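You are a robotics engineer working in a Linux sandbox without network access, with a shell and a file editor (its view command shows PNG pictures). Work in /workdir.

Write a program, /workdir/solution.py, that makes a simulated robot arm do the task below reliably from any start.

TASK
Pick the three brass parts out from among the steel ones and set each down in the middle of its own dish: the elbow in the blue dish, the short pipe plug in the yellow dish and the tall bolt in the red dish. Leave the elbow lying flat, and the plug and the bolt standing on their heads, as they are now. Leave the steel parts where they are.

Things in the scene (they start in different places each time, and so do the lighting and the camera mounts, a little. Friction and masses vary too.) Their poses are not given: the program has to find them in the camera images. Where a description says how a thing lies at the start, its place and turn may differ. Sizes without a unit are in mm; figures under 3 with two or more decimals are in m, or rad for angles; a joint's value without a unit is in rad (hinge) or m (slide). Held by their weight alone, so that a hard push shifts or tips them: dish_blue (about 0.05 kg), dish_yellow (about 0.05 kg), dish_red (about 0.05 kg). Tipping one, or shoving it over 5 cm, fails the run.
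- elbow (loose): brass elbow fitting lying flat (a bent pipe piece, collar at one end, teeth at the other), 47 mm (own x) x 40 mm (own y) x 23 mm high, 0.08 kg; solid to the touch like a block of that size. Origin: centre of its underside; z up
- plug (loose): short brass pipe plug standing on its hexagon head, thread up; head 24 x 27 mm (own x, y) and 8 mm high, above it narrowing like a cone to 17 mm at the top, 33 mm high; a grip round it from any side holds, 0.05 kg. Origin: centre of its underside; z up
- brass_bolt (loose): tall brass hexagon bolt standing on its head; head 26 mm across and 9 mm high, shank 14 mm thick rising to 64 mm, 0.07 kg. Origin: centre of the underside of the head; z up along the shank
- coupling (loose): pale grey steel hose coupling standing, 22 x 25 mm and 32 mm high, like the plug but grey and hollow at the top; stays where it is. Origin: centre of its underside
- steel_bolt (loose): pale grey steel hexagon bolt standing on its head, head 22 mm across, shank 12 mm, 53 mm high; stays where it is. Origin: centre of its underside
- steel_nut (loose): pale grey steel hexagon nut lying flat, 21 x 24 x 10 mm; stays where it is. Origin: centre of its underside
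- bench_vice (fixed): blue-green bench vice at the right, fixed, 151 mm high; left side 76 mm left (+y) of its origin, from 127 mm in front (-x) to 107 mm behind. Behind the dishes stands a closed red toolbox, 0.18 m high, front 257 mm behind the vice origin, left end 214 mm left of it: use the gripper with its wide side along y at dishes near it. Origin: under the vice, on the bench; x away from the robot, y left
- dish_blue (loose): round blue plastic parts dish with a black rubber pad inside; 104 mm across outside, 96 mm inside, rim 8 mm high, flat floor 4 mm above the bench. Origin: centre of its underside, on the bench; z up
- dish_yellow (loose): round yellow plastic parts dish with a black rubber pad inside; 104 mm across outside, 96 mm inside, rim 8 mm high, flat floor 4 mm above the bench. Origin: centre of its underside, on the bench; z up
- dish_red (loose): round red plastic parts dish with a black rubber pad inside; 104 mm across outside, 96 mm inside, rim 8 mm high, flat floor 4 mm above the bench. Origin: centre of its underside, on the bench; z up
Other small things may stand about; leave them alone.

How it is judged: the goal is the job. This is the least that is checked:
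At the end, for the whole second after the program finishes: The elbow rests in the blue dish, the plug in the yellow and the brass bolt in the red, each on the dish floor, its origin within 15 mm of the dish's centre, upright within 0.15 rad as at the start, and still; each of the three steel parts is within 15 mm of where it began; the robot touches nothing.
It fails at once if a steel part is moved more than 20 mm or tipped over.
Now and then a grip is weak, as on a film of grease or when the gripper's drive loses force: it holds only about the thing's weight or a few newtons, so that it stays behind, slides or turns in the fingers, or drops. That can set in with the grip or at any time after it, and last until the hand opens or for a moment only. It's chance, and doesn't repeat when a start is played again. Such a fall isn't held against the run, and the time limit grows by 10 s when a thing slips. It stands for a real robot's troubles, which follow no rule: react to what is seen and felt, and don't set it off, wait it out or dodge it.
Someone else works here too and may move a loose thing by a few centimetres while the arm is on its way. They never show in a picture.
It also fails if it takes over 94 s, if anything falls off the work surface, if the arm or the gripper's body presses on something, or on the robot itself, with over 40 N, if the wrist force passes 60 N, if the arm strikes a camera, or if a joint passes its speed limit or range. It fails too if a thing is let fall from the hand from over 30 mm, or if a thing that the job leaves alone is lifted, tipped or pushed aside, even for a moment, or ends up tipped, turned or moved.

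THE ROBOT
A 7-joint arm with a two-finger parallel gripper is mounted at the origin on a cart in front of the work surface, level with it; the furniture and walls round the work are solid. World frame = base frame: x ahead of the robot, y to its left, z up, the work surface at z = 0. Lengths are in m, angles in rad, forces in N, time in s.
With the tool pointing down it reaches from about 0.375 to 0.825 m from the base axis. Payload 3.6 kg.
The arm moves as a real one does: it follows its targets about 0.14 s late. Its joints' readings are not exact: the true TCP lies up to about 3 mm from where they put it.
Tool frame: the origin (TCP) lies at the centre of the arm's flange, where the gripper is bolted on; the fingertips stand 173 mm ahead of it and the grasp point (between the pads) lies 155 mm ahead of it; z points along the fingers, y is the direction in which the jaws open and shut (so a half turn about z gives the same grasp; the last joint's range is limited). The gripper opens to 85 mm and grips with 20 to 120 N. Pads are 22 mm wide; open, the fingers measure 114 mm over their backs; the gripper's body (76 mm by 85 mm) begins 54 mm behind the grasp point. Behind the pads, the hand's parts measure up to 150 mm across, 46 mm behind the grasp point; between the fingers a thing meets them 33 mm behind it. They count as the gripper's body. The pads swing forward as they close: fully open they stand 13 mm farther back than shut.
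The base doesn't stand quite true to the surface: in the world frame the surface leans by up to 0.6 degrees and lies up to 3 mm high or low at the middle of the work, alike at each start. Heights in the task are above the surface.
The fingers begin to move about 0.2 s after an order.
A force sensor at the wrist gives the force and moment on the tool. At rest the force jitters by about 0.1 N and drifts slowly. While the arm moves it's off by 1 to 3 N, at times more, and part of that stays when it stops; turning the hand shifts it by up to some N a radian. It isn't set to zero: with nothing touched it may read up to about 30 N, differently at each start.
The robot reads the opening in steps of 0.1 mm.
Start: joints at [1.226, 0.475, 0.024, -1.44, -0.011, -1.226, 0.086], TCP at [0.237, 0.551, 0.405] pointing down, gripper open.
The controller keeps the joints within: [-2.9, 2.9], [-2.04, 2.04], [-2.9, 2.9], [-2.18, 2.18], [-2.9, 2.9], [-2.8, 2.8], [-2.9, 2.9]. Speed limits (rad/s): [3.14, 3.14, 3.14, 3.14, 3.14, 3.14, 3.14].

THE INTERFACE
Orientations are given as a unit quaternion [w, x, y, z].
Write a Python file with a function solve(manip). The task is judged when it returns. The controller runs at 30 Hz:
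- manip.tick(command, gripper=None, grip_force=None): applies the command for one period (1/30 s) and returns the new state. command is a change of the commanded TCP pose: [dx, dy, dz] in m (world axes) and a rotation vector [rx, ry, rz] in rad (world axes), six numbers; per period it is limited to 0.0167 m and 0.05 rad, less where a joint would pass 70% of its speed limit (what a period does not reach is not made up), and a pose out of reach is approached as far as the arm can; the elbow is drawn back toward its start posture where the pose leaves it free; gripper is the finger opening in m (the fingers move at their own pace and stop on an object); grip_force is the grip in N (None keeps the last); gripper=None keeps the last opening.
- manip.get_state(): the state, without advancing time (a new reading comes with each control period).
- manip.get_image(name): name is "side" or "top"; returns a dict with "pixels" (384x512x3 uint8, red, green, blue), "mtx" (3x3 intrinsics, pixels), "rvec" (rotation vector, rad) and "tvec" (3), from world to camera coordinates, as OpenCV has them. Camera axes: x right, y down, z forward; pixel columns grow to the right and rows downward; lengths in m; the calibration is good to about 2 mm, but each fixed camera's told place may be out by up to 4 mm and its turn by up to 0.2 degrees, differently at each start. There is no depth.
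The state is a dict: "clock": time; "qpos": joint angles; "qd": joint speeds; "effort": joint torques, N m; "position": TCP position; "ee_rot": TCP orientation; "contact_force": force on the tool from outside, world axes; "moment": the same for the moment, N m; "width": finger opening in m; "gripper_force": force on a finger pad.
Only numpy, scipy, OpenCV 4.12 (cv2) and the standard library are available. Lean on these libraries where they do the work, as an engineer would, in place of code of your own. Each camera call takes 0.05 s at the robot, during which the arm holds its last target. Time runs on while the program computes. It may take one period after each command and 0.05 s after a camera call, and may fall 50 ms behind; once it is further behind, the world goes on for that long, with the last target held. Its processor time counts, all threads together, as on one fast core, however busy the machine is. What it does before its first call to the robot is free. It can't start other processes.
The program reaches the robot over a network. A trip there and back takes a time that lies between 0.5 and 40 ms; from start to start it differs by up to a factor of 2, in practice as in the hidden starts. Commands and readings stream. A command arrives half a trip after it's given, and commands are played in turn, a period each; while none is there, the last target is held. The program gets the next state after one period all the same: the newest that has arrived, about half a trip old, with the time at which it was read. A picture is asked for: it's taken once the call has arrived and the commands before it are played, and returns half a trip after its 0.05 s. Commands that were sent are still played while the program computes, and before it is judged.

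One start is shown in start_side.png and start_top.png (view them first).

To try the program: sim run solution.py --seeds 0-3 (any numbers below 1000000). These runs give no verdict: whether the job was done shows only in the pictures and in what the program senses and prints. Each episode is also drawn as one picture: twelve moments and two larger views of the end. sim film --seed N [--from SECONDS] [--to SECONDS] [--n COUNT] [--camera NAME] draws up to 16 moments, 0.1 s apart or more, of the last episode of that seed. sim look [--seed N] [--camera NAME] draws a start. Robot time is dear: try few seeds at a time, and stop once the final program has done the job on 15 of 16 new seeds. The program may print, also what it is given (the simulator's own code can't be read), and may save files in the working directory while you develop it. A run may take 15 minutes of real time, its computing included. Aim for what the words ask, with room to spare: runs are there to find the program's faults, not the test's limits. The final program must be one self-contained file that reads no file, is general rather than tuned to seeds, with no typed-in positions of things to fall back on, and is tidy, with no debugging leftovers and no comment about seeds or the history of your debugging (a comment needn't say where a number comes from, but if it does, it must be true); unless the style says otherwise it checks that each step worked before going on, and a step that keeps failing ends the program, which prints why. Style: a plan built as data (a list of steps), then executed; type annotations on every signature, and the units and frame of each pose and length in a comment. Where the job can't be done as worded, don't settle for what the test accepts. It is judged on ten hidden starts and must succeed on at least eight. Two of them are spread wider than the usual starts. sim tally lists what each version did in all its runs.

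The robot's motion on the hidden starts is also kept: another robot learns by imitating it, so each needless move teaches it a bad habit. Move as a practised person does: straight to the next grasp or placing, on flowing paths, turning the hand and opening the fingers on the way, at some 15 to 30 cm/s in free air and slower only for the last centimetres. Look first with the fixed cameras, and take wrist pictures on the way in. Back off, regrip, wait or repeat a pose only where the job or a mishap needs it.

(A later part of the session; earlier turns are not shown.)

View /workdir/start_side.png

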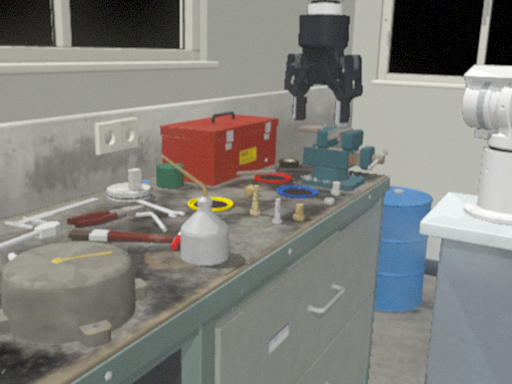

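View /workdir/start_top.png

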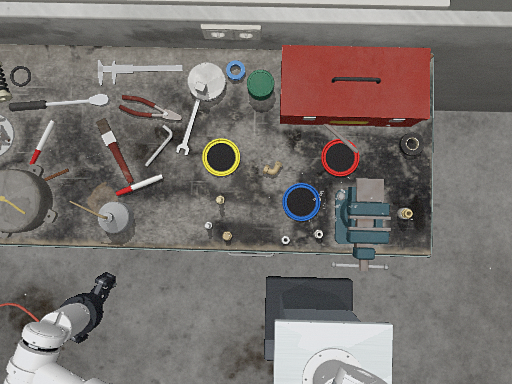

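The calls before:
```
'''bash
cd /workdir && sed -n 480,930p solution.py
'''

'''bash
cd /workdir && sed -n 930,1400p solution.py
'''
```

```text
        points = top.locate(max(found, key=len), 0.0)
        corner = np.array([np.percentile(points[:, 0], 1), np.percentile(points[:, 1], 99.5), 0])
        return FIXTURES + corner - TOOLBOX_CORNER

    def find_dishes(self, top: View) -> None:
        """Each dish is the one ring of its colour."""
        for kind in DISHES:
            mask = top.mask(kind.colour)
            patch, _ = top.outline(Thing(kind, top.eye * (1, 1, 0)))
            best = cv2.minMaxLoc(cv2.matchTemplate(mask, patch, cv2.TM_SQDIFF))[2]
            centre = top.locate(best + np.array(patch.shape[::-1]) / 2, 0.0)
            match = top.fit(mask, Thing(kind, centre).resting_on(bench_height(centre)), 0.01)
            if match.cover < 0.5:
                raise StepFailed(f"the {kind.name} is not in the picture")
            self.things[kind] = match.thing

    def align(self, side: View) -> Array:
        """The correction (px) with which the side camera sees the dishes where they are."""
        matches = []
        for kind in DISHES:
            rings = cv2.morphologyEx(side.mask(kind.colour), cv2.MORPH_TOPHAT, np.ones((13, 9)))
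            matches.append(side.match(rings, self.things[kind], 0.06))
        return np.average([m.slide for m in matches], 0, [m.cover ** 6 + 1e-9 for m in matches])

    def in_work_area(self, spot: Array) -> bool:
        """Whether a world position (m) is on the open bench and within the arm's reach."""
        handle, anvil = self.fixtures[0], self.fixtures[3]
        beyond_vice = spot[0] < anvil[1, 0] and spot[1] < anvil[1, 1]
        return bool(0.37 < np.hypot(*spot[:2]) < 0.83 and spot[0] > handle[1, 0] + 0.012
                    and not beyond_vice
                    and min(box_gap(spot, box) for box in self.fixtures) > 0.004)

    def find_parts(self, top: View, side: View) -> None:
        """Tell the brass parts apart by outline, by height and by the bolt's paler alloy."""
        mask = top.without(top.mask("brass from above"), self.things.values())
        side_mask = side.without(side.mask("brass"), [self.things[DISH_OF[PLUG]]])
        candidates = []
        for blob in blobs(mask, 30):
            spot = top.locate(blob.mean(0), 0.012)
            if len(blob) > 350 or not self.in_work_area(spot):
                continue
            pixels = tuple(blob.astype(int).T[::-1])
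            red, green, blue = (plane[pixels].mean() for plane in (top.red, top.green, top.blue))
            redness = np.clip((red - green) / (red - blue), -0.2, 0.4)
            prominence = min(top.prominence(blob.mean(0)[None])[0], 1.25)
            options = {}
            for kind in PARTS:
                if kind is ELBOW and len(blob) < 100:
                    continue
                match = top.fit(mask, Thing(kind, spot).resting_on(bench_height(spot)), 0.008)
                likeness = match.likeness(blob)
                profile = side.match(side_mask, match.thing, 0.002)
                if likeness > 0.5:
                    options[kind] = match.thing, (
                        3 * likeness + 4 * (prominence if kind.round else min(green, 1.25))
                        + profile.area * (profile.cover - 0.3) / 300
                        + 3 * redness * {PLUG: 1, BOLT: -1}.get(kind, 0))
            candidates.append(options)
        choices = [[options[kind] for kind, options in zip(PARTS, chosen)]
                   for chosen in permutations(candidates, len(PARTS))
                   if all(kind in options for kind, options in zip(PARTS, chosen))]
        if not choices:
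            raise StepFailed("the three brass parts are not all in the picture")
        for thing, _ in max(choices, key=lambda choice: sum(merit for _, merit in choice)):
            self.things[thing.kind] = thing

    def find_steel(self, top: View, expected: int = 0) -> list[Array]:
        """World positions (m) of the small pale discs that stand out, `expected` or more."""
        relief = cv2.GaussianBlur(top.green, (0, 0), 2.8) - cv2.GaussianBlur(top.green, (0, 0), 5)
        peaks = (relief >= cv2.dilate(relief, np.ones((7, 7)))) & (relief > 0.04)
        pixels = np.argwhere(top.without(peaks, self.things.values(), 2))[:, ::-1].astype(float)
        scores = np.max([top.prominence(pixels + nudge)
                         for nudge in product((-1, 0, 1), repeat=2)], axis=0)
        scores += 0.5 * cv2.dilate(top.blue, np.ones((5, 5)))[tuple(pixels.astype(int).T[::-1])]
        spots: list[Array] = []
        for index in np.argsort(-scores):
            if scores[index] < (1.5 if len(spots) < expected else 2.0):
                break
            spot = top.locate(pixels[index], 0.02)
            if (self.in_work_area(spot) and all(distance(spot, other) > 0.012 for other in spots)
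                    and all(distance(spot, ball) > ball[3] + 0.008 for ball in self.clutter)):
                spots.append(spot)
        return spots

    def find_clutter(self, top: View) -> Array:
        """Spheres (x, y, z, radius; m, world frame) over flat bright tools and round cans."""
        spheres = [np.empty((0, 4))]
        tools = top.without(top.mask("bright"), self.things.values(), 2)
        for blob in blobs(tools, 60):
            if np.ptp(blob, axis=0).max() > 20:
                spheres.append(np.insert(top.locate(blob[::8], 0.005), 3, 0.005, axis=1))
        circles = cv2.HoughCircles((top.blue * 120).clip(0, 255).astype(np.uint8),
                                   cv2.HOUGH_GRADIENT, 1, 25, param1=80, param2=17,
                                   minRadius=14, maxRadius=20)
        rows, columns = np.indices(top.blue.shape)
        for column, row, _ in [] if circles is None else circles[0]:
            inside = np.hypot(columns - column, rows - row) < 13
            if np.median((top.blue - top.red)[inside]) > 0.05 and np.median(top.red[inside]) > 1.1:
                x, y, _ = top.locate(np.array([column, row], float), 0.05)
                spheres.append([(x, y, z, 0.047) for z in (0.01, 0.04, 0.07, 0.10, 0.13)])
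        return np.vstack(spheres)

    def floor_at(self, spot: Array) -> float:
        """World z (m) of what a part at this world position (m) rests on."""
        in_dish = any(distance(spot, self.things[dish].origin) < DISH_RADIUS for dish in DISHES)
        return bench_height(spot) + DISH_FLOOR * in_dish

    def mask_for(self, kind: Kind, camera: str, view: View) -> Array:
        """The pixels of the thing's colour that nothing else accounts for."""
        covered = view.green > 1.35 * self.first[camera].green + 0.1
        mask = view.mask(colour_of(kind, camera)) * (covered | ~self.backdrop[camera, kind])
        if kind in DISHES:
            return mask
        alike = [*PARTS, DISH_OF[PLUG]] if camera == "side" else PARTS
        return view.without(mask, [self.things[other] for other in alike
                                   if other is not kind and other not in self.lost])

    def track(self, top: View, hand: Array, held: Optional[Kind]) -> None:
        """Follow whatever was moved, as far as the arm at hand pose `hand` leaves it in sight."""
        def in_sight(spot: Array, margin: float) -> bool:
            return bool(sight_gap(self.eye, hand[None], spot[None])[0, 0] > margin)

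        for kind in DISHES:
            match = top.match(self.mask_for(kind, "top", top), self.things[kind], 0.08)
            if match.cover > 0.8 or match.cover > max(0.3, match.cover_before + 0.15):
                self.things[kind] = match.thing
        for kind in PARTS:
            part = self.things[kind]
            if kind is held or kind in self.lost or not in_sight(part.centre, 0.02):
                continue
            mask = self.mask_for(kind, "top", top)
            match = top.match(mask, part, 0.005)
            if match.cover < GOOD_COVER or np.abs(match.slide).max() > 1.5:
                match = top.fit(mask, part, 0.07)
            if match.cover > FAIR_COVER and in_sight(match.thing.centre, 0.015):
                self.things[kind] = match.thing.resting_on(self.floor_at(match.thing.centre))
            else:
                self.lost.add(kind)
        self.steel += [spot for spot in self.find_steel(top)
                       if 0.008 < min((distance(spot, old) for old in self.steel), default=1) < 0.08
                       and in_sight(spot, 0.025)]

    def match_from_side(self, side: View, kind: Kind) -> Match:
        """Where the side camera shows a thing, near its known place."""
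        return side.match(self.mask_for(kind, "side", side), self.things[kind], 0.07)

    def check_from_side(self, side: View, kind: Kind) -> None:
        """Notice whether a thing that the arm hides from above has been moved.

        That places a dish well enough, but a part needs a look from above. Things can hide
        one another from the side, so this camera is believed only twice about each.
        """
        match = self.match_from_side(side, kind)
        origin = match.thing.origin
        if (match.cover > max(0.35, match.cover_before + 0.08) and self.side_alarms[kind] < 2
                and distance(origin, self.things[kind].origin) > 0.011
                and distance(origin, self.side_places[kind]) > 0.009):
            self.side_alarms[kind] += 1
            self.things[kind] = match.thing
            if kind in PARTS:
                self.lost.add(kind)

    def hangs_low(self, side: View, part: Thing) -> bool:
        """Whether the held part shows clearly lower than it ought to be."""
        match = side.match(self.mask_for(part.kind, "side", side), part, 0.18)
        return bool(match.slide[1] > 2.5 and abs(match.slide[0]) < 8
                    and match.cover > match.cover_before + 0.1)

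    def find_again(self, kind: Kind, top: View, side: View) -> None:
        """Find out whether a part stands or has fallen over and, if it is lost, where it is."""
        mask, side_mask = self.mask_for(kind, "top", top), self.mask_for(kind, "side", side)
        found = []
        for blob in blobs(mask, 30):
            spot = top.locate(blob.mean(0), 0.012)
            away = distance(spot, self.things[kind].centre)
            if (len(blob) > 400 or not self.in_work_area(spot)
                    or away > 0.02 and kind not in self.lost):
                continue
            fits = []
            for lean, spin in ((0.0, 0.0), *kind.fallen):
                guess = Thing(kind, spot, 0.0, lean, spin)
                guess = guess.moved(spot - guess.centre).resting_on(self.floor_at(spot))
                match = top.fit(mask, guess, 0.02)
                if match.likeness(blob) > 0.65:
                    fits.append((match, side.match(side_mask, match.thing, 0.002)))
            if fits:
                # The side view counts only as far as nothing hides the part from it.
                trust = 0.6 * ramp(max(profile.cover for _, profile in fits), 0.6, 0.9)
                merits = [match.score + trust * profile.score - 10 * bool(match.thing.lean)
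                          for match, profile in fits]
                match = fits[np.argmax(merits)][0]
                found.append((match.likeness(blob) + 0.2 * trust - away, match.thing))
        if found:
            self.things[kind] = max(found, key=lambda entry: entry[0])[1]
            self.lost.discard(kind)
            self.side_places[kind] = self.match_from_side(side, kind).thing.origin

    def is_done(self, kind: Kind) -> bool:
        """Whether the part stands upright in the middle of its dish."""
        part, dish = self.things[kind], self.things[DISH_OF[kind]]
        return (kind not in self.lost and not part.lean
                and distance(part.origin, dish.origin) < CENTRED)

    def obstacles(self, ignored: Sequence[Kind] = ()) -> "Obstacles":
        """Everything that the hand has to keep clear of, but for the `ignored` things."""
        spheres = [self.clutter]
        for x, y, _ in self.steel:
            spheres.append([(x, y, z, radius) for z, radius in STEEL_SPHERES])
        for kind, thing in self.things.items():
            if kind in ignored:
                continue
            if kind in DISHES:
                spheres.append(np.insert(thing.pieces[:, 1:4].mean(1), 3, 0.003, axis=1))
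                continue
            for ends in thing.pieces.reshape(len(thing.pieces), 2, -1, 3):
                radius = np.linalg.norm(ends[0, 0] - ends[0].mean(0))
                spheres.append(np.insert(np.linspace(*ends.mean(1), 11)[1::2], 3, radius, axis=1))
        for box in self.fixtures:
            corners = np.array(list(product(*box.T)))
            for a, b in ((0, 1), (2, 3), (4, 5), (6, 7), (1, 3), (3, 7), (7, 5), (5, 1)):
                count = int(np.linalg.norm(corners[a] - corners[b]) / 0.015) + 2
                spheres.append(np.insert(np.linspace(corners[a], corners[b], count), 3, 0, axis=1))
        return Obstacles(np.vstack(spheres), self.fixtures)


@dataclass(frozen=True)
class Obstacles:
    """Solid things round the hand (m, world frame)."""
    spheres: Array  # (x, y, z, radius)
    boxes: Array  # (low corner, high corner)

    def clearance(self, poses: Array, hand: Array) -> Array:
        """The room (m, at most AMPLE_ROOM) round the `hand` boxes (m, tool axes) at each pose."""
        axes = hand_axes(poses)
        local = (self.spheres[:, :3] - poses[:, None, :3]) @ axes
        slack = (self.spheres[:, 3] + AMPLE_ROOM)[:, None]
        near = ((local > hand[:, 0].min(0) - slack) & (local < hand[:, 1].max(0) + slack)).all(-1)
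        pose_index, sphere_index = np.nonzero(near)
        gaps = np.min([box_gap(local[near], box) for box in hand], axis=0)
        room = np.full(len(poses), AMPLE_ROOM)
        np.minimum.at(room, pose_index, gaps - self.spheres[sphere_index, 3])
        corners = np.array([corner for box in hand for corner in product(*box.T)])
        corners = corners @ axes.transpose(0, 2, 1) + poses[:, None, :3]
        return np.min([room, *(box_gap(corners, box).min(1) for box in self.boxes)], axis=0)


# ---------------------------------------------------------------- choosing grasps and placings

@dataclass(frozen=True, eq=False)
class Grasp:
    """A way of holding a part."""
    part: Thing
    pose: Array  # hand pose
    width: float  # m, of the part between the pads
    opening: float = FULL_OPENING  # m, of the fingers before and after the grip
    final_lean: float = 0.0  # rad, of the part when it is set down

    def boxes(self) -> Array:
        """Boxes round the shut hand and the part in it (m, tool axes, from the fingertips)."""
        points = (self.part.pieces.reshape(-1, 3) - self.pose[:3]) @ hand_axes(self.pose)
        return np.vstack([hand_boxes(self.width), [(points.min(0), points.max(0))]])

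    def set_down(self, spot: Array) -> "Grasp":
        """The same hold with the part at its final lean, resting on `spot` (m, world frame)."""
        part = replace(self.part, lean=self.final_lean)
        part = part.moved(spot - part.centre).resting_on(spot[2])
        tip = part.origin + part.axes @ self.part.axes.T @ (self.pose[:3] - self.part.origin)
        roll = (part.lean - self.part.lean) * np.sign(np.cos(self.pose[3] - part.heading))
        return replace(self, part=part, pose=np.r_[tip, self.pose[3], self.pose[4] + roll])

    def turned_poses(self, angles: Array) -> Array:
        """Hand poses after turns (rad) about the vertical through the part's centre."""
        arms = Rotation.from_euler("z", angles[:, None]).apply(self.pose[:3] - self.part.centre)
        return np.c_[self.part.centre + arms, self.pose[3] + angles,
                     np.full(len(angles), self.pose[4])]

    def turned(self, angle: float) -> "Grasp":
        """The same hold turned by `angle` (rad) about the vertical through the part's centre."""
        part = replace(self.part, heading=self.part.heading + angle)
        return replace(self, part=part.moved(self.part.centre - part.centre),
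                       pose=self.turned_poses(np.array([angle]))[0])

    def carried_to(self, hand: Array) -> Thing:
        """Where the part is at a hand pose that has (about) the tilt for setting it down."""
        placing = self.set_down(np.zeros(3)).turned(hand[3] - self.pose[3])
        return placing.part.moved(hand[:3] - placing.pose[:3])


TURNS = np.arange(-24, 25) * np.pi / 12  # rad, tried between picking up and setting down
SPARE_OPENINGS = ((0.032, 0.0), (0.018, 1.0))  # m beyond the part's width, and their cost
DODGING_TILT = 0.18  # rad, where an upright hand has no room or no reach
RIGHTING_TILT = 0.65  # rad, when gripping a fallen part to stand it up


def upright_holds(part: Thing, tilt: float) -> list[Grasp]:
    """The ways to grip an upright part at this tilt (rad) of the hand."""
    kind, found = part.kind, []
    tip = part.origin + (0, 0, kind.tip_height + PAD_HALF_WIDTH * abs(np.sin(tilt)))
    count = 24 if kind.round else 4
    for k in range(count):
        pose = np.r_[tip, part.heading + part.spin + 2 * np.pi * k / count, tilt]
        found.append(Grasp(part, pose, kind.widths[k % 2]))
    return found


def fallen_holds(part: Thing, tilt: float, floor: float) -> list[Grasp]:
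    """The ways to grip a fallen part at this tilt (rad), just above world z = `floor` (m).

    Tilting the hand the other way afterwards turns the part up by a quarter. With no tilt
    it can only be laid down again, where there is room for that.
    """
    kind, found = part.kind, []
    upside_down = part.lean > 2.5
    final_lean = part.lean if not tilt else np.pi / 2 if upside_down else 0.0
    for quarter in np.arange(4 if upside_down else 1) * np.pi / 2:
        same = replace(part, heading=part.heading + quarter, spin=part.spin + quarter)
        tip = np.r_[same.centre[:2], floor + 0.0025 + PAD_HALF_WIDTH * np.sin(tilt)]
        if not upside_down:
            up = same.axes[:, 2]
            wanted = kind.fallen_grip + PAD_HALF_WIDTH * np.sin(part.lean - tilt)
            tip[:2] += up[:2] * (wanted - (tip - same.origin) @ up) / (up[:2] @ up[:2])
        width = kind.widths[round(same.spin / (np.pi / 2)) % 2]
        for pose in (np.r_[tip, same.heading, tilt], np.r_[tip, same.heading + np.pi, -tilt]):
            found.append(Grasp(same, pose, width, final_lean=final_lean))
    return found


def ranked_holds(part: Thing, floor: float) -> Iterator[tuple[float, list[Grasp]]]:
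    """Groups of grasps of a part resting at world z = `floor` (m), with their rising costs."""
    if not part.lean:
        yield 0.0, upright_holds(part, 0.0)
        yield 4.0, upright_holds(part, DODGING_TILT) + upright_holds(part, -DODGING_TILT)
        return
    rim = bench_height(part.centre) + DISH_RIM - 0.001
    for cost, tilt, level in ((0.0, RIGHTING_TILT, floor), (6.0, 0.0, floor), (18.0, 0.0, rim)):
        yield cost, fallen_holds(part, tilt, level)


def pose_costs(poses: Array, hand: Array, obstacles: Obstacles) -> Array:
    """Cost of each hand pose, worth about that many rad of turning; infinite if impossible."""
    costs = np.full(len(poses), np.inf)
    easy = arm_posture(poses)[2] & arm_posture(poses + (0, 0, CRUISE_HEIGHT, 0, 0))[2]
    if easy.any():
        room = obstacles.clearance(poses[easy], hand)
        costs[easy] = np.where(room > -0.002, ((AMPLE_ROOM - room) / 0.011) ** 3, np.inf)
    return costs


def choose_grasp(scene: Scene, kind: Kind, yaw: float,
                 gone: Sequence[Kind] = ()) -> tuple[float, Optional[Grasp]]:
    """The best grasp and its cost for a hand now at `yaw` (rad), the parts `gone` being away."""
    part, obstacles = scene.things[kind], scene.obstacles([kind, *gone])
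    best_cost, best = np.inf, None
    for rank, holds in ranked_holds(part, scene.floor_at(part.centre)):
        for width, (spare, extra) in product({hold.width for hold in holds}, SPARE_OPENINGS):
            if rank + extra >= best_cost:
                continue
            group = 2 * [hold for hold in holds if hold.width == width]
            poses = np.array([hold.pose for hold in group])
            poses[:, 3] = yaw + (poses[:, 3] - yaw) % (2 * np.pi)
            poses[len(group) // 2:, 3] -= 2 * np.pi
            costs = (rank + extra + pose_costs(poses, hand_boxes(width + spare), obstacles)
                     + 0.6 * np.abs(poses[:, 3] - yaw) + 0.1 * poses[:, 3] ** 2)
            i = costs.argmin()
            if costs[i] < best_cost:
                best_cost, best = costs[i], replace(group[i], pose=poses[i], opening=width + spare)
    return float(best_cost), best


def free_spots(scene: Scene, obstacles: Obstacles) -> list[Array]:
    """The roomiest places (m, world frame) on the bench among the things of the job."""
    known = np.array([thing.origin for thing in scene.things.values()] + scene.steel)
    low, high = known.min(0), known.max(0)
    grid = [np.array([x, y, bench_height(np.array([x, y]))])
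            for x in np.arange(low[0] + 0.02, high[0] + 0.05, 0.03)
            for y in np.arange(low[1], high[1] + 0.05, 0.03)]
    spheres = obstacles.spheres
    rooms = [(np.min(np.linalg.norm(spheres[:, :2] - spot[:2], axis=1) - spheres[:, 3]), spot)
             for spot in grid if scene.in_work_area(spot)]
    return [spot for room, spot in sorted(rooms, key=lambda entry: -entry[0])[:16] if room > 0.035]


def choose_placing(scene: Scene, held: Grasp, hand: Array) -> Grasp:
    """Where and how to set the held part down, coming from hand pose `hand`.

    That is the middle of its dish, unless a fallen part has to stop on the bench on its way.
    """
    kind = held.part.kind
    obstacles = scene.obstacles([kind] if held.part.lean else [kind, DISH_OF[kind]])
    middle = scene.things[DISH_OF[kind]].origin + (0, 0, DISH_FLOOR)
    spots = [] if held.final_lean else [(middle, 0.0)]  # m, world frame, each with its cost
    if held.part.lean:
        spots += [(spot, 5 + 4 * distance(spot, hand)) for spot in free_spots(scene, obstacles)]
    best_cost, best = np.inf, None
    for spot, extra in spots:
        placing = replace(held.set_down(spot), opening=held.width + RELEASE_OPENING)
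        poses, boxes = placing.turned_poses(TURNS), hand_boxes(placing.opening)
        costs = extra + pose_costs(poses, boxes, obstacles) + 0.6 * np.abs(poses[:, 3] - hand[3])
        if held.final_lean:
            costs += np.min([pose_costs(hold.turned_poses(TURNS + lap), boxes, obstacles)
                             for hold in fallen_holds(placing.part, RIGHTING_TILT, spot[2])
                             for lap in (-2 * np.pi, 0, 2 * np.pi)], axis=0)
        if costs.min() < best_cost:
            best_cost, best = costs.min(), placing.turned(TURNS[costs.argmin()])
    if best is None:
        raise StepFailed(f"there is no room to set the {kind.name} down")
    return best


def choose_lookout(scene: Scene, hand: Array, opening: float, spots: Array, margin: float) -> Array:
    """The nearest hand pose that leaves `margin` (m) round the spots (m, world frame) in sight."""
    steps = np.arange(-0.39, 0.4, 0.03)
    poses = np.array([(hand[0] + x, hand[1] + y, LOOKOUT_HEIGHT, hand[3], 0.0)
                      for x, y in product(steps, steps)])
    poses[:, 3] = np.clip(poses[:, 3], *(np.arctan2(poses[:, 1], poses[:, 0]) + [[-2.2], [2.2]]))
    poses = poses[arm_posture(poses)[2] & (poses[:, 0] > 0.2) & (poses[:, 0] < 0.68)
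                  & (poses[:, 1] > scene.fixtures[0, 1, 1])]
    hidden = (margin - sight_gap(scene.eye, poses, spots).min(1)).clip(0)
    costs = np.linalg.norm(poses[:, :2] - hand[:2], axis=1) + 30 * hidden
    cramped = scene.obstacles().clearance(poses, hand_boxes(opening)) < 0.02
    for box in scene.fixtures:
        cramped |= box_gap(poses[:, :3], box) < 0.09
    return poses[np.argmin(costs + 10 * cramped)]


# ---------------------------------------------------------------- paths

PERIOD = 1 / 30  # s
CRUISE_HEIGHT = 0.095  # m, world z of the lowest point of hand and load between places
LOOKOUT_HEIGHT = 0.125  # m, world z of the fingertips when the arm stands aside
RELEASE_OPENING = 0.024  # m, beyond the part's width
SPEED, LANDING_SPEED, FEELING_SPEED = 0.27, 0.05, 0.008  # m/s
ACCELERATION = 0.9  # m/s^2
TURN_SPEED = 1.35  # rad/s
LANDING = 0.012  # m, before the end of a path


def arch(start: Array, goal: Array, height: float, bow: float, straight_to: float) -> Array:
    """Closely spaced hand poses that rise to world z = `height` (m), cross over and come down.

    The rise is straight up to world z = `straight_to` (m), the crossing bows out to the left
    by `bow` (m), and all corners are rounded.
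    """
    span = goal[:2] - start[:2]
    length = max(float(np.linalg.norm(span)), 1e-6)
    corners = [start[:3]]
    if start[2] < height - 0.02:
        corners.append(np.r_[start[:2], height])
    if bow:
        aside = bow * np.array([-span[1], span[0]]) / length
        corners.append(np.r_[start[:2] + span / 2 + aside, height])
```

```text
        corners.append(np.r_[start[:2] + span / 2 + aside, height])
    if goal[2] < height - 0.02:
        corners.append(np.r_[goal[:2], height])
    corners.append(goal[:3])
    points, t = [start[None, :3]], np.linspace(0, 1, 40)[:, None]
    for before, corner, after in zip(corners, corners[1:], corners[2:]):
        cuts = []
        for other in (before, after):
            share = 0.6 if other is corners[0] or other is corners[-1] else 0.5
            cuts.append(corner + (other - corner)
                        * min(share, 0.09 / max(np.linalg.norm(other - corner), 1e-6)))
        if before[2] < corner[2]:
            cuts[0][2] = np.clip(straight_to, cuts[0][2], corner[2])
        points.append((1 - t) ** 2 * cuts[0] + 2 * t * (1 - t) * corner + t ** 2 * cuts[1])
    line = np.vstack([*points, goal[None, :3]])
    line = resample(line, path_length(line), np.linspace(0, path_length(line)[-1], 121))
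    progress = path_length(line * (1, 1, 0.05)) + np.linspace(0, 1e-6, len(line))
    return np.c_[line, start[3:] + (progress / progress[-1])[:, None] * (goal[3:] - start[3:])]


def path_length(points: Array) -> Array:
    """The distance covered on reaching each point, in the points' own unit."""
    return np.r_[0, np.cumsum(np.linalg.norm(np.diff(points, axis=0), axis=1))]


def resample(points: Array, at: Array, wanted: Array) -> Array:
    """Interpolate points known at the values `at` to the values `wanted`."""
    return np.column_stack([np.interp(wanted, at, column) for column in points.T])


def route(start: Array, goal: Array, leaving: Array, arriving: Array,
          obstacles: Obstacles) -> Array:
    """The shortest clear arch between two hand poses, given the hand's boxes at either end."""
    def room_along(poses: Array) -> Array:
        first, second = np.array_split(poses, 2)
        return np.r_[obstacles.clearance(first, leaving), obstacles.clearance(second, arriving)]

    spheres = obstacles.spheres
    beneath = spheres[np.linalg.norm(spheres[:, :2] - start[:2], axis=1) < 0.03]
    straight_to = min(beneath[:, 2].max(initial=0.0), 0.07)
    cruise = max(CRUISE_HEIGHT + leaving[:, 1, 2].max(initial=0.0), straight_to + 0.045)
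    hop = max(start[2], goal[2] + max(2 * distance(start, goal), 0.025))
    room_at_ends = room_along(np.array([start, goal])) - 0.003
    best_spare, best = -np.inf, None
    for rise, bow in ((0, 0), (0.025, 0), (0, 0.04), (0, -0.04), (0, 0.08), (0, -0.08),
                      (0.05, 0), (0.08, 0), (0.08, 0.08), (0.08, -0.08), (0.12, 0)):  # m
        path = arch(start, goal, min(cruise, hop) + rise, bow, straight_to)
        probes = path[::4]
        needed = np.min([room + 0.25 * np.linalg.norm(probes[:, :2] - end[:2], axis=1)
                         for room, end in zip(room_at_ends, (start, goal))], axis=0).clip(max=0.015)
        spare = np.min(room_along(probes) - needed)
        spare = min(spare, 0.0) - 0.02 * np.mean(~arm_posture(probes[2:-2])[2])
        if spare > best_spare:
            best_spare, best = spare, path
        if spare >= 0:
            break
    if best_spare < -0.012:
        raise StepFailed("there is no clear path for the hand")
    return best


def schedule(path: Array, speed: float, landing: float) -> Array:
    """One hand pose per period along a path begun at `speed` (m/s), slow for `landing` (m)."""
    along = path_length(path[:, :3]) + np.linspace(0, 1e-5, len(path))
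    steps = np.diff(along)
    tangents = np.gradient(path[:, :3], along, axis=0)
    curvature = np.linalg.norm(np.gradient(tangents, along, axis=0), axis=1)
    turning = np.gradient(path_length(path[:, 3:] * (1, 1.5)), along)
    turning *= 1 + np.abs(path[:, 4])
    limit = np.minimum(np.sqrt(2 * ACCELERATION / (curvature + 1e-6)),
                       TURN_SPEED / (turning + 1e-6)).clip(max=SPEED)
    limit = np.where(along > along[-1] - landing, limit.clip(max=LANDING_SPEED), limit)
    limit[0], limit[-1] = min(limit[0], speed), min(limit[-1], FEELING_SPEED)
    for i in range(len(steps)):
        limit[i + 1] = min(limit[i + 1], np.sqrt(limit[i] ** 2 + 2 * ACCELERATION * steps[i]))
    for i in reversed(range(len(steps))):
        limit[i] = min(limit[i], np.sqrt(limit[i + 1] ** 2 + 2 * ACCELERATION * steps[i]))
    times = np.r_[0, np.cumsum(2 * steps / (limit[:-1] + limit[1:]))]
    return resample(path, times, np.linspace(0, times[-1], int(times[-1] / PERIOD) + 2)[1:])


# ---------------------------------------------------------------- the arm

GRIP_FORCE = 20.0  # N
FORCE_WINDOW = 10  # periods
# Changes of force (N) within that window: any way, upward in motion, upward at a creep.
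BUMP_FORCE, LANDING_FORCE, TOUCH_FORCE = 15.0, 7.0, 2.2
DROOP = 0.002  # m, world z: at the start the TCP hangs this far below its target


def hand_pose(state: dict, near_yaw: float) -> Array:
    """The hand pose in a robot state, with its yaw within half a turn of `near_yaw` (rad)."""
    axes = Rotation.from_quat(np.roll(state["ee_rot"], -1)).as_matrix()
    yaw = np.arctan2(axes[0, 1], -axes[1, 1])
    yaw += 2 * np.pi * round((near_yaw - yaw) / (2 * np.pi))
    return np.r_[state["position"] + FINGER_LENGTH * axes[:, 2], yaw,
                 np.arctan2(-axes[2, 0], -axes[2, 2])]


class Arm:
    """Commands the robot in hand poses and reports what it feels."""

    def __init__(self, manip: Any) -> None:
        self.manip = manip
        self.state = manip.get_state()
        self.pose = hand_pose(self.state, 0.0) + (0, 0, DROOP, 0, 0)  # commanded
        self.speed = 0.0  # m/s, of the command
        self.opening = FULL_OPENING  # m, commanded
        self.forces = deque([self.state["contact_force"]], maxlen=FORCE_WINDOW)  # N, world axes

    def measured(self) -> Array:
        """The hand pose according to the joints."""
        return hand_pose(self.state, self.pose[3])

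    def push(self) -> Array:
        """The recent change of the force on the tool (N, world axes), less any one-off spike."""
        changes = np.array(self.forces)[-2:] - np.median(np.array(self.forces)[:5], axis=0)
        return changes[np.abs(changes).argmin(0), range(3)]

    def is_blocked(self, sinking: bool) -> bool:
        """Whether the moving hand has run into something."""
        push, jolt = self.push(), self.forces[-1] - self.forces[0]
        return bool(np.linalg.norm(push) > BUMP_FORCE
                    or sinking and (push[2] > LANDING_FORCE or jolt[2] > BUMP_FORCE))

    def step(self, pose: Array) -> None:
        """Command a hand pose for one period."""
        before, after = hand_axes(np.array([self.pose, pose]))
        shift = pose[:3] - self.pose[:3]
        command = np.r_[shift - FINGER_LENGTH * (after[:, 2] - before[:, 2]),
                        Rotation.from_matrix(after @ before.T).as_rotvec()]
        self.state = self.manip.tick(command, gripper=self.opening, grip_force=GRIP_FORCE)
        self.pose, self.speed = pose, float(np.linalg.norm(shift)) / PERIOD
        self.forces.append(self.state["contact_force"])

    def give_way(self) -> None:
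        """Take the target back to where the hand has been stopped."""
        start, stopped = self.pose, self.measured()
        count = int(np.linalg.norm(stopped[:3] - start[:3]) / 0.012) + 1
        for pose in np.linspace(start, stopped, count + 1)[1:]:
            self.step(pose)

    def close(self) -> float:
        """Shut the fingers until they stop, and return their opening (m)."""
        self.opening = 0.0
        widths = [self.state["width"]]
        for _ in range(45):
            self.step(self.pose)
            widths.append(self.state["width"])
            pressing = self.state["gripper_force"] > 0 or widths[-1] < widths[0] - 0.003
            if pressing and len(widths) > 3 and widths[-3] - widths[-1] < 0.0003:
                break
        if np.linalg.norm(self.measured()[:3] - self.pose[:3]) > 0.006:
            self.pose = self.measured()  # the controller has cut some command short
        return widths[-1]

    def release(self, opening: float) -> None:
        """Open the fingers toward `opening` (m), until they are free of the part."""
        self.opening = opening
        for _ in range(45):
            self.step(self.pose)
            if self.state["width"] > opening - RELEASE_OPENING * 0.7:
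                self.forces = deque([self.forces[-1]], maxlen=FORCE_WINDOW)
                return
        raise StepFailed("the fingers do not open")


# ---------------------------------------------------------------- the job

LAST_LOOK = 0.016  # m, from the top of the target up to the lowest point of hand and load
FREE_AIR = 0.075  # m, world z above all the parts
CAMERA_TIME = 0.05  # s, from the taking of a picture to the reading after it
LAG = 4  # periods by which the arm trails its commands
MOST_CHANGES = 4  # of aim within one step
MOST_FAILURES = 6  # of the steps for one part


@dataclass(frozen=True)
class Step:
    """One entry of the plan: an action of `Job` and the part that it is done to."""
    action: str  # "pick", "place" or "inspect"
    part: Optional[Kind] = None


def make_plan(scene: Scene, hand: Array, first: Optional[Kind] = None) -> list[Step]:
    """The steps for the parts not yet in their dishes, starting from hand pose `hand`.

    The order is the one with the least travel and the roomiest grasps that has `first` first.
    """
    parts = [kind for kind in PARTS if not scene.is_done(kind)]
    grasp_costs: dict[tuple[Kind, frozenset], float] = {}

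    def trouble(order: Sequence[Kind]) -> float:
        total, spot = -10.0 * (first in order[:1]), hand
        for index, kind in enumerate(order):
            origin = scene.things[kind].origin
            gone = frozenset(other for other in order[:index]
                             if distance(origin, scene.things[other].origin) < 0.11)
            if (kind, gone) not in grasp_costs:
                grasp_costs[kind, gone] = min(choose_grasp(scene, kind, hand[3], list(gone))[0], 50)
            total += distance(spot, origin) + 0.05 * grasp_costs[kind, gone]
            spot = scene.things[DISH_OF[kind]].origin
        return total

    order = min(permutations(parts), key=trouble)
    steps = [Step(action, kind) for kind in order for action in ("pick", "place")]
    return [*steps, Step("inspect")]


class Job:
    """The actions that the steps of the plan name. Each raises StepFailed if it did not work."""

    def __init__(self, manip: Any) -> None:
        self.manip = manip
        self.arm = Arm(manip)
        self.scene = Scene(manip.get_image("top"), manip.get_image("side"), self.arm.state)
        self.held: Optional[Grasp] = None
        self.faltered = False  # the present grip has given way at some time
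        self.may_hang_low = False  # ... and holds again, so the part could be rammed down

    def view(self, camera: str) -> View:
        """Take a picture."""
        return self.scene.view(camera, self.manip.get_image(camera))

    def look(self, camera: str, target: Kind) -> None:
        """Look on the move: from the top at all in sight, from the side at target and load."""
        before, asked_at = self.arm.measured(), self.arm.state["clock"]
        view = self.view(camera)
        self.arm.state = self.manip.get_state()
        share = 1 - CAMERA_TIME / max(self.arm.state["clock"] - asked_at, CAMERA_TIME)
        hand = before + share * (self.arm.measured() - before)  # when the picture was taken
        if camera == "top":
            self.scene.track(view, hand, self.held.part.kind if self.held else None)
            return
        self.scene.check_from_side(view, target)
        if self.held:
            self.may_hang_low |= self.scene.hangs_low(view, self.held.carried_to(hand))

    def glances(self, poses: Array, target: Kind) -> dict[int, str]:
        """Before which poses to look, and with which camera, so as to see the target late."""
        hanging = self.held.boxes()[-1, 1, 2] if self.held else 0.0
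        top = self.scene.things[target].pieces[..., 2].max()
        high = np.nonzero(poses[:, 2] - hanging > max(top, 0.02) + LAST_LOOK)[0]
        if not len(high) or high[-1] < LAG:
            return {}
        last = int(high[-1])
        spot = self.scene.things[target].centre
        gaps = sight_gap(self.scene.eye, poses[:last + 1 - LAG], spot[None])[:, 0]
        clear = np.nonzero(gaps > (0.03 if target in PARTS else 0.005))[0] + LAG
        if self.held:
            clear = clear[clear < last - 5]
        elif len(clear) and clear[-1] >= last - 3:
            return {int(clear[-1]): "top"}
        return {last: "side", **({int(clear[-1]): "top"} if len(clear) else {})}

    def check_grip(self) -> None:
        """Fail if the part is no longer between the pads, and note if it may have slid."""
        if not self.held:
            return
        width, squeeze = self.arm.state["width"], self.arm.state["gripper_force"]
        if width < 0.55 * self.held.width:
            part, self.held = self.held.part, None
            fell_at = self.arm.measured()[:3]
            self.scene.things[part.kind] = part.moved((fell_at - part.centre) * (1, 1, 0))
            self.scene.lost.add(part.kind)
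            raise StepFailed(f"the {part.kind.name} slipped out of the fingers")
        firm = squeeze > 0.6 * GRIP_FORCE
        self.faltered |= not firm or width < self.held.width - 0.0025
        self.may_hang_low |= self.faltered and firm

    def travel(self, goal: Array, opening: float, target: Optional[Kind] = None) -> str:
        """Move to a hand pose, setting the fingers to `opening` (m) once they are in free air.

        Returns "arrived", "touched" (stopped by contact) or "changed": the `target` thing
        or something near the goal is not where it was, or the held part may have slid.
        """
        arm, scene = self.arm, self.scene
        leaving, hand = (self.held.boxes() if self.held else open_hand_boxes(width)
                         for width in (arm.opening, opening))
        ignored = [self.held.part.kind, target] if self.held else [target]
        obstacles = scene.obstacles(ignored)
        poses = schedule(route(arm.pose, goal, leaving, hand, obstacles), arm.speed,
                         LANDING if target else 0.0)
        glances = self.glances(poses, target) if target else {}
        aimed_at, room = scene.things.get(target), obstacles.clearance(goal[None], hand)[0]
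        hung_low = self.may_hang_low
        for index, pose in enumerate(poses):
            if index in glances:
                self.look(glances[index], target)
                if (target in scene.lost
                        or np.abs(scene.things[target].pieces - aimed_at.pieces).max() > 0.003
                        or scene.obstacles(ignored).clearance(goal[None], hand)[0]
                        < min(room - 0.003, 0.012)):
                    return "changed"
            if self.may_hang_low and not hung_low:
                return "changed"
            sinking = pose[2] < arm.pose[2]
            if sinking or pose[2] > FREE_AIR:
                arm.opening = opening
            arm.step(pose)
            self.check_grip()
            if (sinking or index > 2 * FORCE_WINDOW) and arm.is_blocked(sinking):
                arm.give_way()
                return "touched"
        return "arrived"

    def stand_aside(self, spots: Array, margin: float, doubted: Sequence[Kind]) -> None:
        """Uncover `margin` (m) round the spots (m, world frame) and see how the parts lie."""
        arm, scene = self.arm, self.scene
        opening = arm.opening or 0.05
        lookout = choose_lookout(scene, arm.pose, opening, spots, margin)
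        if self.travel(lookout, opening) != "arrived":
            raise StepFailed("the hand met something on its way aside")
        arm.step(arm.pose)
        side, top = self.view("side"), self.view("top")
        scene.track(top, arm.pose, None)
        for kind in PARTS:
            if kind in doubted or kind in scene.lost:
                scene.find_again(kind, top, side)

    def search(self, kind: Kind) -> None:
        """Find a lost part, uncovering more of the bench if the first look misses it."""
        for margin in (0.07, 0.2):  # m
            self.stand_aside(self.scene.things[kind].centre[None], margin, [kind])
            if kind not in self.scene.lost:
                return
        raise StepFailed(f"the {kind.name} is nowhere to be seen")

    def pick(self, kind: Kind) -> None:
        """Grip a part, and check by the fingers' opening that it is held as intended."""
        arm, scene = self.arm, self.scene
        for _ in range(MOST_CHANGES):
            if kind in scene.lost:
                self.search(kind)
            if scene.is_done(kind):
                return
            grasp = choose_grasp(scene, kind, arm.pose[3])[1]
            if grasp is None:
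                scene.lost.add(kind)
                raise StepFailed(f"the fingers cannot get at the {kind.name}")
            outcome = self.travel(grasp.pose, grasp.opening, kind)
            if outcome != "changed":
                break
        if outcome == "changed" or np.linalg.norm(arm.pose[:3] - grasp.pose[:3]) > 0.004:
            scene.lost.add(kind)
            raise StepFailed(f"the hand did not get down to the {kind.name}")
        width = arm.close()
        if not -0.007 < width - grasp.width < 0.005:
            arm.release(min(max(grasp.opening, width + RELEASE_OPENING), FULL_OPENING))
            scene.lost.add(kind)
            raise StepFailed(f"the fingers shut to {width * 1000:.0f} mm at the {kind.name}")
        pose = arm.measured()
        jaw = hand_axes(pose)[:, 1]
        centred = grasp.part.moved(jaw * (jaw @ (pose[:3] - grasp.part.centre)))
        self.held = replace(grasp, part=centred, pose=np.r_[pose[:3], grasp.pose[3:]], width=width)
        self.faltered = self.may_hang_low = False

    def feel_down(self, lowest: float, speed: float) -> bool:
        """Lower the part at `speed` (m/s), at most to fingertip world z = `lowest` (m).

        Returns whether it was felt to touch down.
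        """
        arm = self.arm
        while (arm.push()[2] < TOUCH_FORCE and arm.measured()[2] > lowest
               and arm.pose[2] > lowest - 0.005):
            arm.step(arm.pose - (0, 0, speed * PERIOD, 0, 0))
            self.check_grip()
        arm.step(np.r_[arm.pose[:2], arm.measured()[2], arm.pose[3:]])
        return bool(arm.push()[2] > TOUCH_FORCE / 2)

    def place(self, kind: Kind) -> None:
        """Carry the held part to its place, feel for the floor, and let go."""
        arm, scene = self.arm, self.scene
        if not self.held:
            return
        for _ in range(MOST_CHANGES):
            placing = choose_placing(scene, self.held, arm.pose)
            slide = kind.height - kind.tip_height  # m, the most that it can hang too low
            hover = slide if self.may_hang_low else 0.0005 + 0.002 * bool(self.held.part.lean)
            outcome = self.travel(placing.pose + (0, 0, hover, 0, 0), 0.0, DISH_OF[kind])
            if outcome != "changed":
                break
        if outcome == "changed":
            raise StepFailed(f"the {DISH_OF[kind].name} does not stay in one place")
        touched = outcome == "touched" or self.feel_down(
            placing.pose[2] - 0.0025, FEELING_SPEED * (2 if self.may_hang_low else 1))
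        error = arm.measured()[:3] - placing.pose[:3]
        if np.linalg.norm(error[:2]) > 0.015 or error[2] > slide + 0.008:
            raise StepFailed(f"the {kind.name} met something on its way")
        in_doubt = self.held.part.lean or not touched or np.linalg.norm(error) > 0.005
        arm.release(placing.opening)
        self.held, scene.things[kind] = None, placing.part
        if in_doubt:
            scene.lost.add(kind)
            self.search(kind)
        if not scene.is_done(kind):
            raise StepFailed(f"the {kind.name} is not yet upright in the middle of its dish")

    def inspect(self, _: None) -> None:
        """Withdraw from the dishes and check that every part stands in the middle of its own."""
        scene = self.scene
        self.stand_aside(np.array([scene.things[dish].origin for dish in DISHES]), 0.04, PARTS)
        wrong = [kind.name for kind in PARTS if not scene.is_done(kind)]
        if wrong:
            raise StepFailed(f"not upright in the middle of its dish: {', '.join(wrong)}")


def solve(manip: Any) -> None:
    """Survey the bench, make the plan and work through it, planning anew after a mishap."""
    cv2.setNumThreads(1)
    try:
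        job = Job(manip)
    except StepFailed as failure:
        print(f"Cannot start: {failure}.")
        return
    actions: dict[str, Callable[[Any], None]] = {
        "pick": job.pick, "place": job.place, "inspect": job.inspect}
    failures: Counter = Counter()
    plan = make_plan(job.scene, job.arm.pose)
    while plan:
        step = plan.pop(0)
        try:
            actions[step.action](step.part)
        except StepFailed as failure:
            print(f"Step '{step.action}' failed: {failure}.")
            failures[step.part] += 1
            if failures[step.part] >= MOST_FAILURES:
                print("Giving up: it keeps failing.")
                return
            plan = [step, *plan] if job.held else make_plan(job.scene, job.arm.pose, step.part)
    print("Done: the three brass parts stand in the middle of their dishes.")
```

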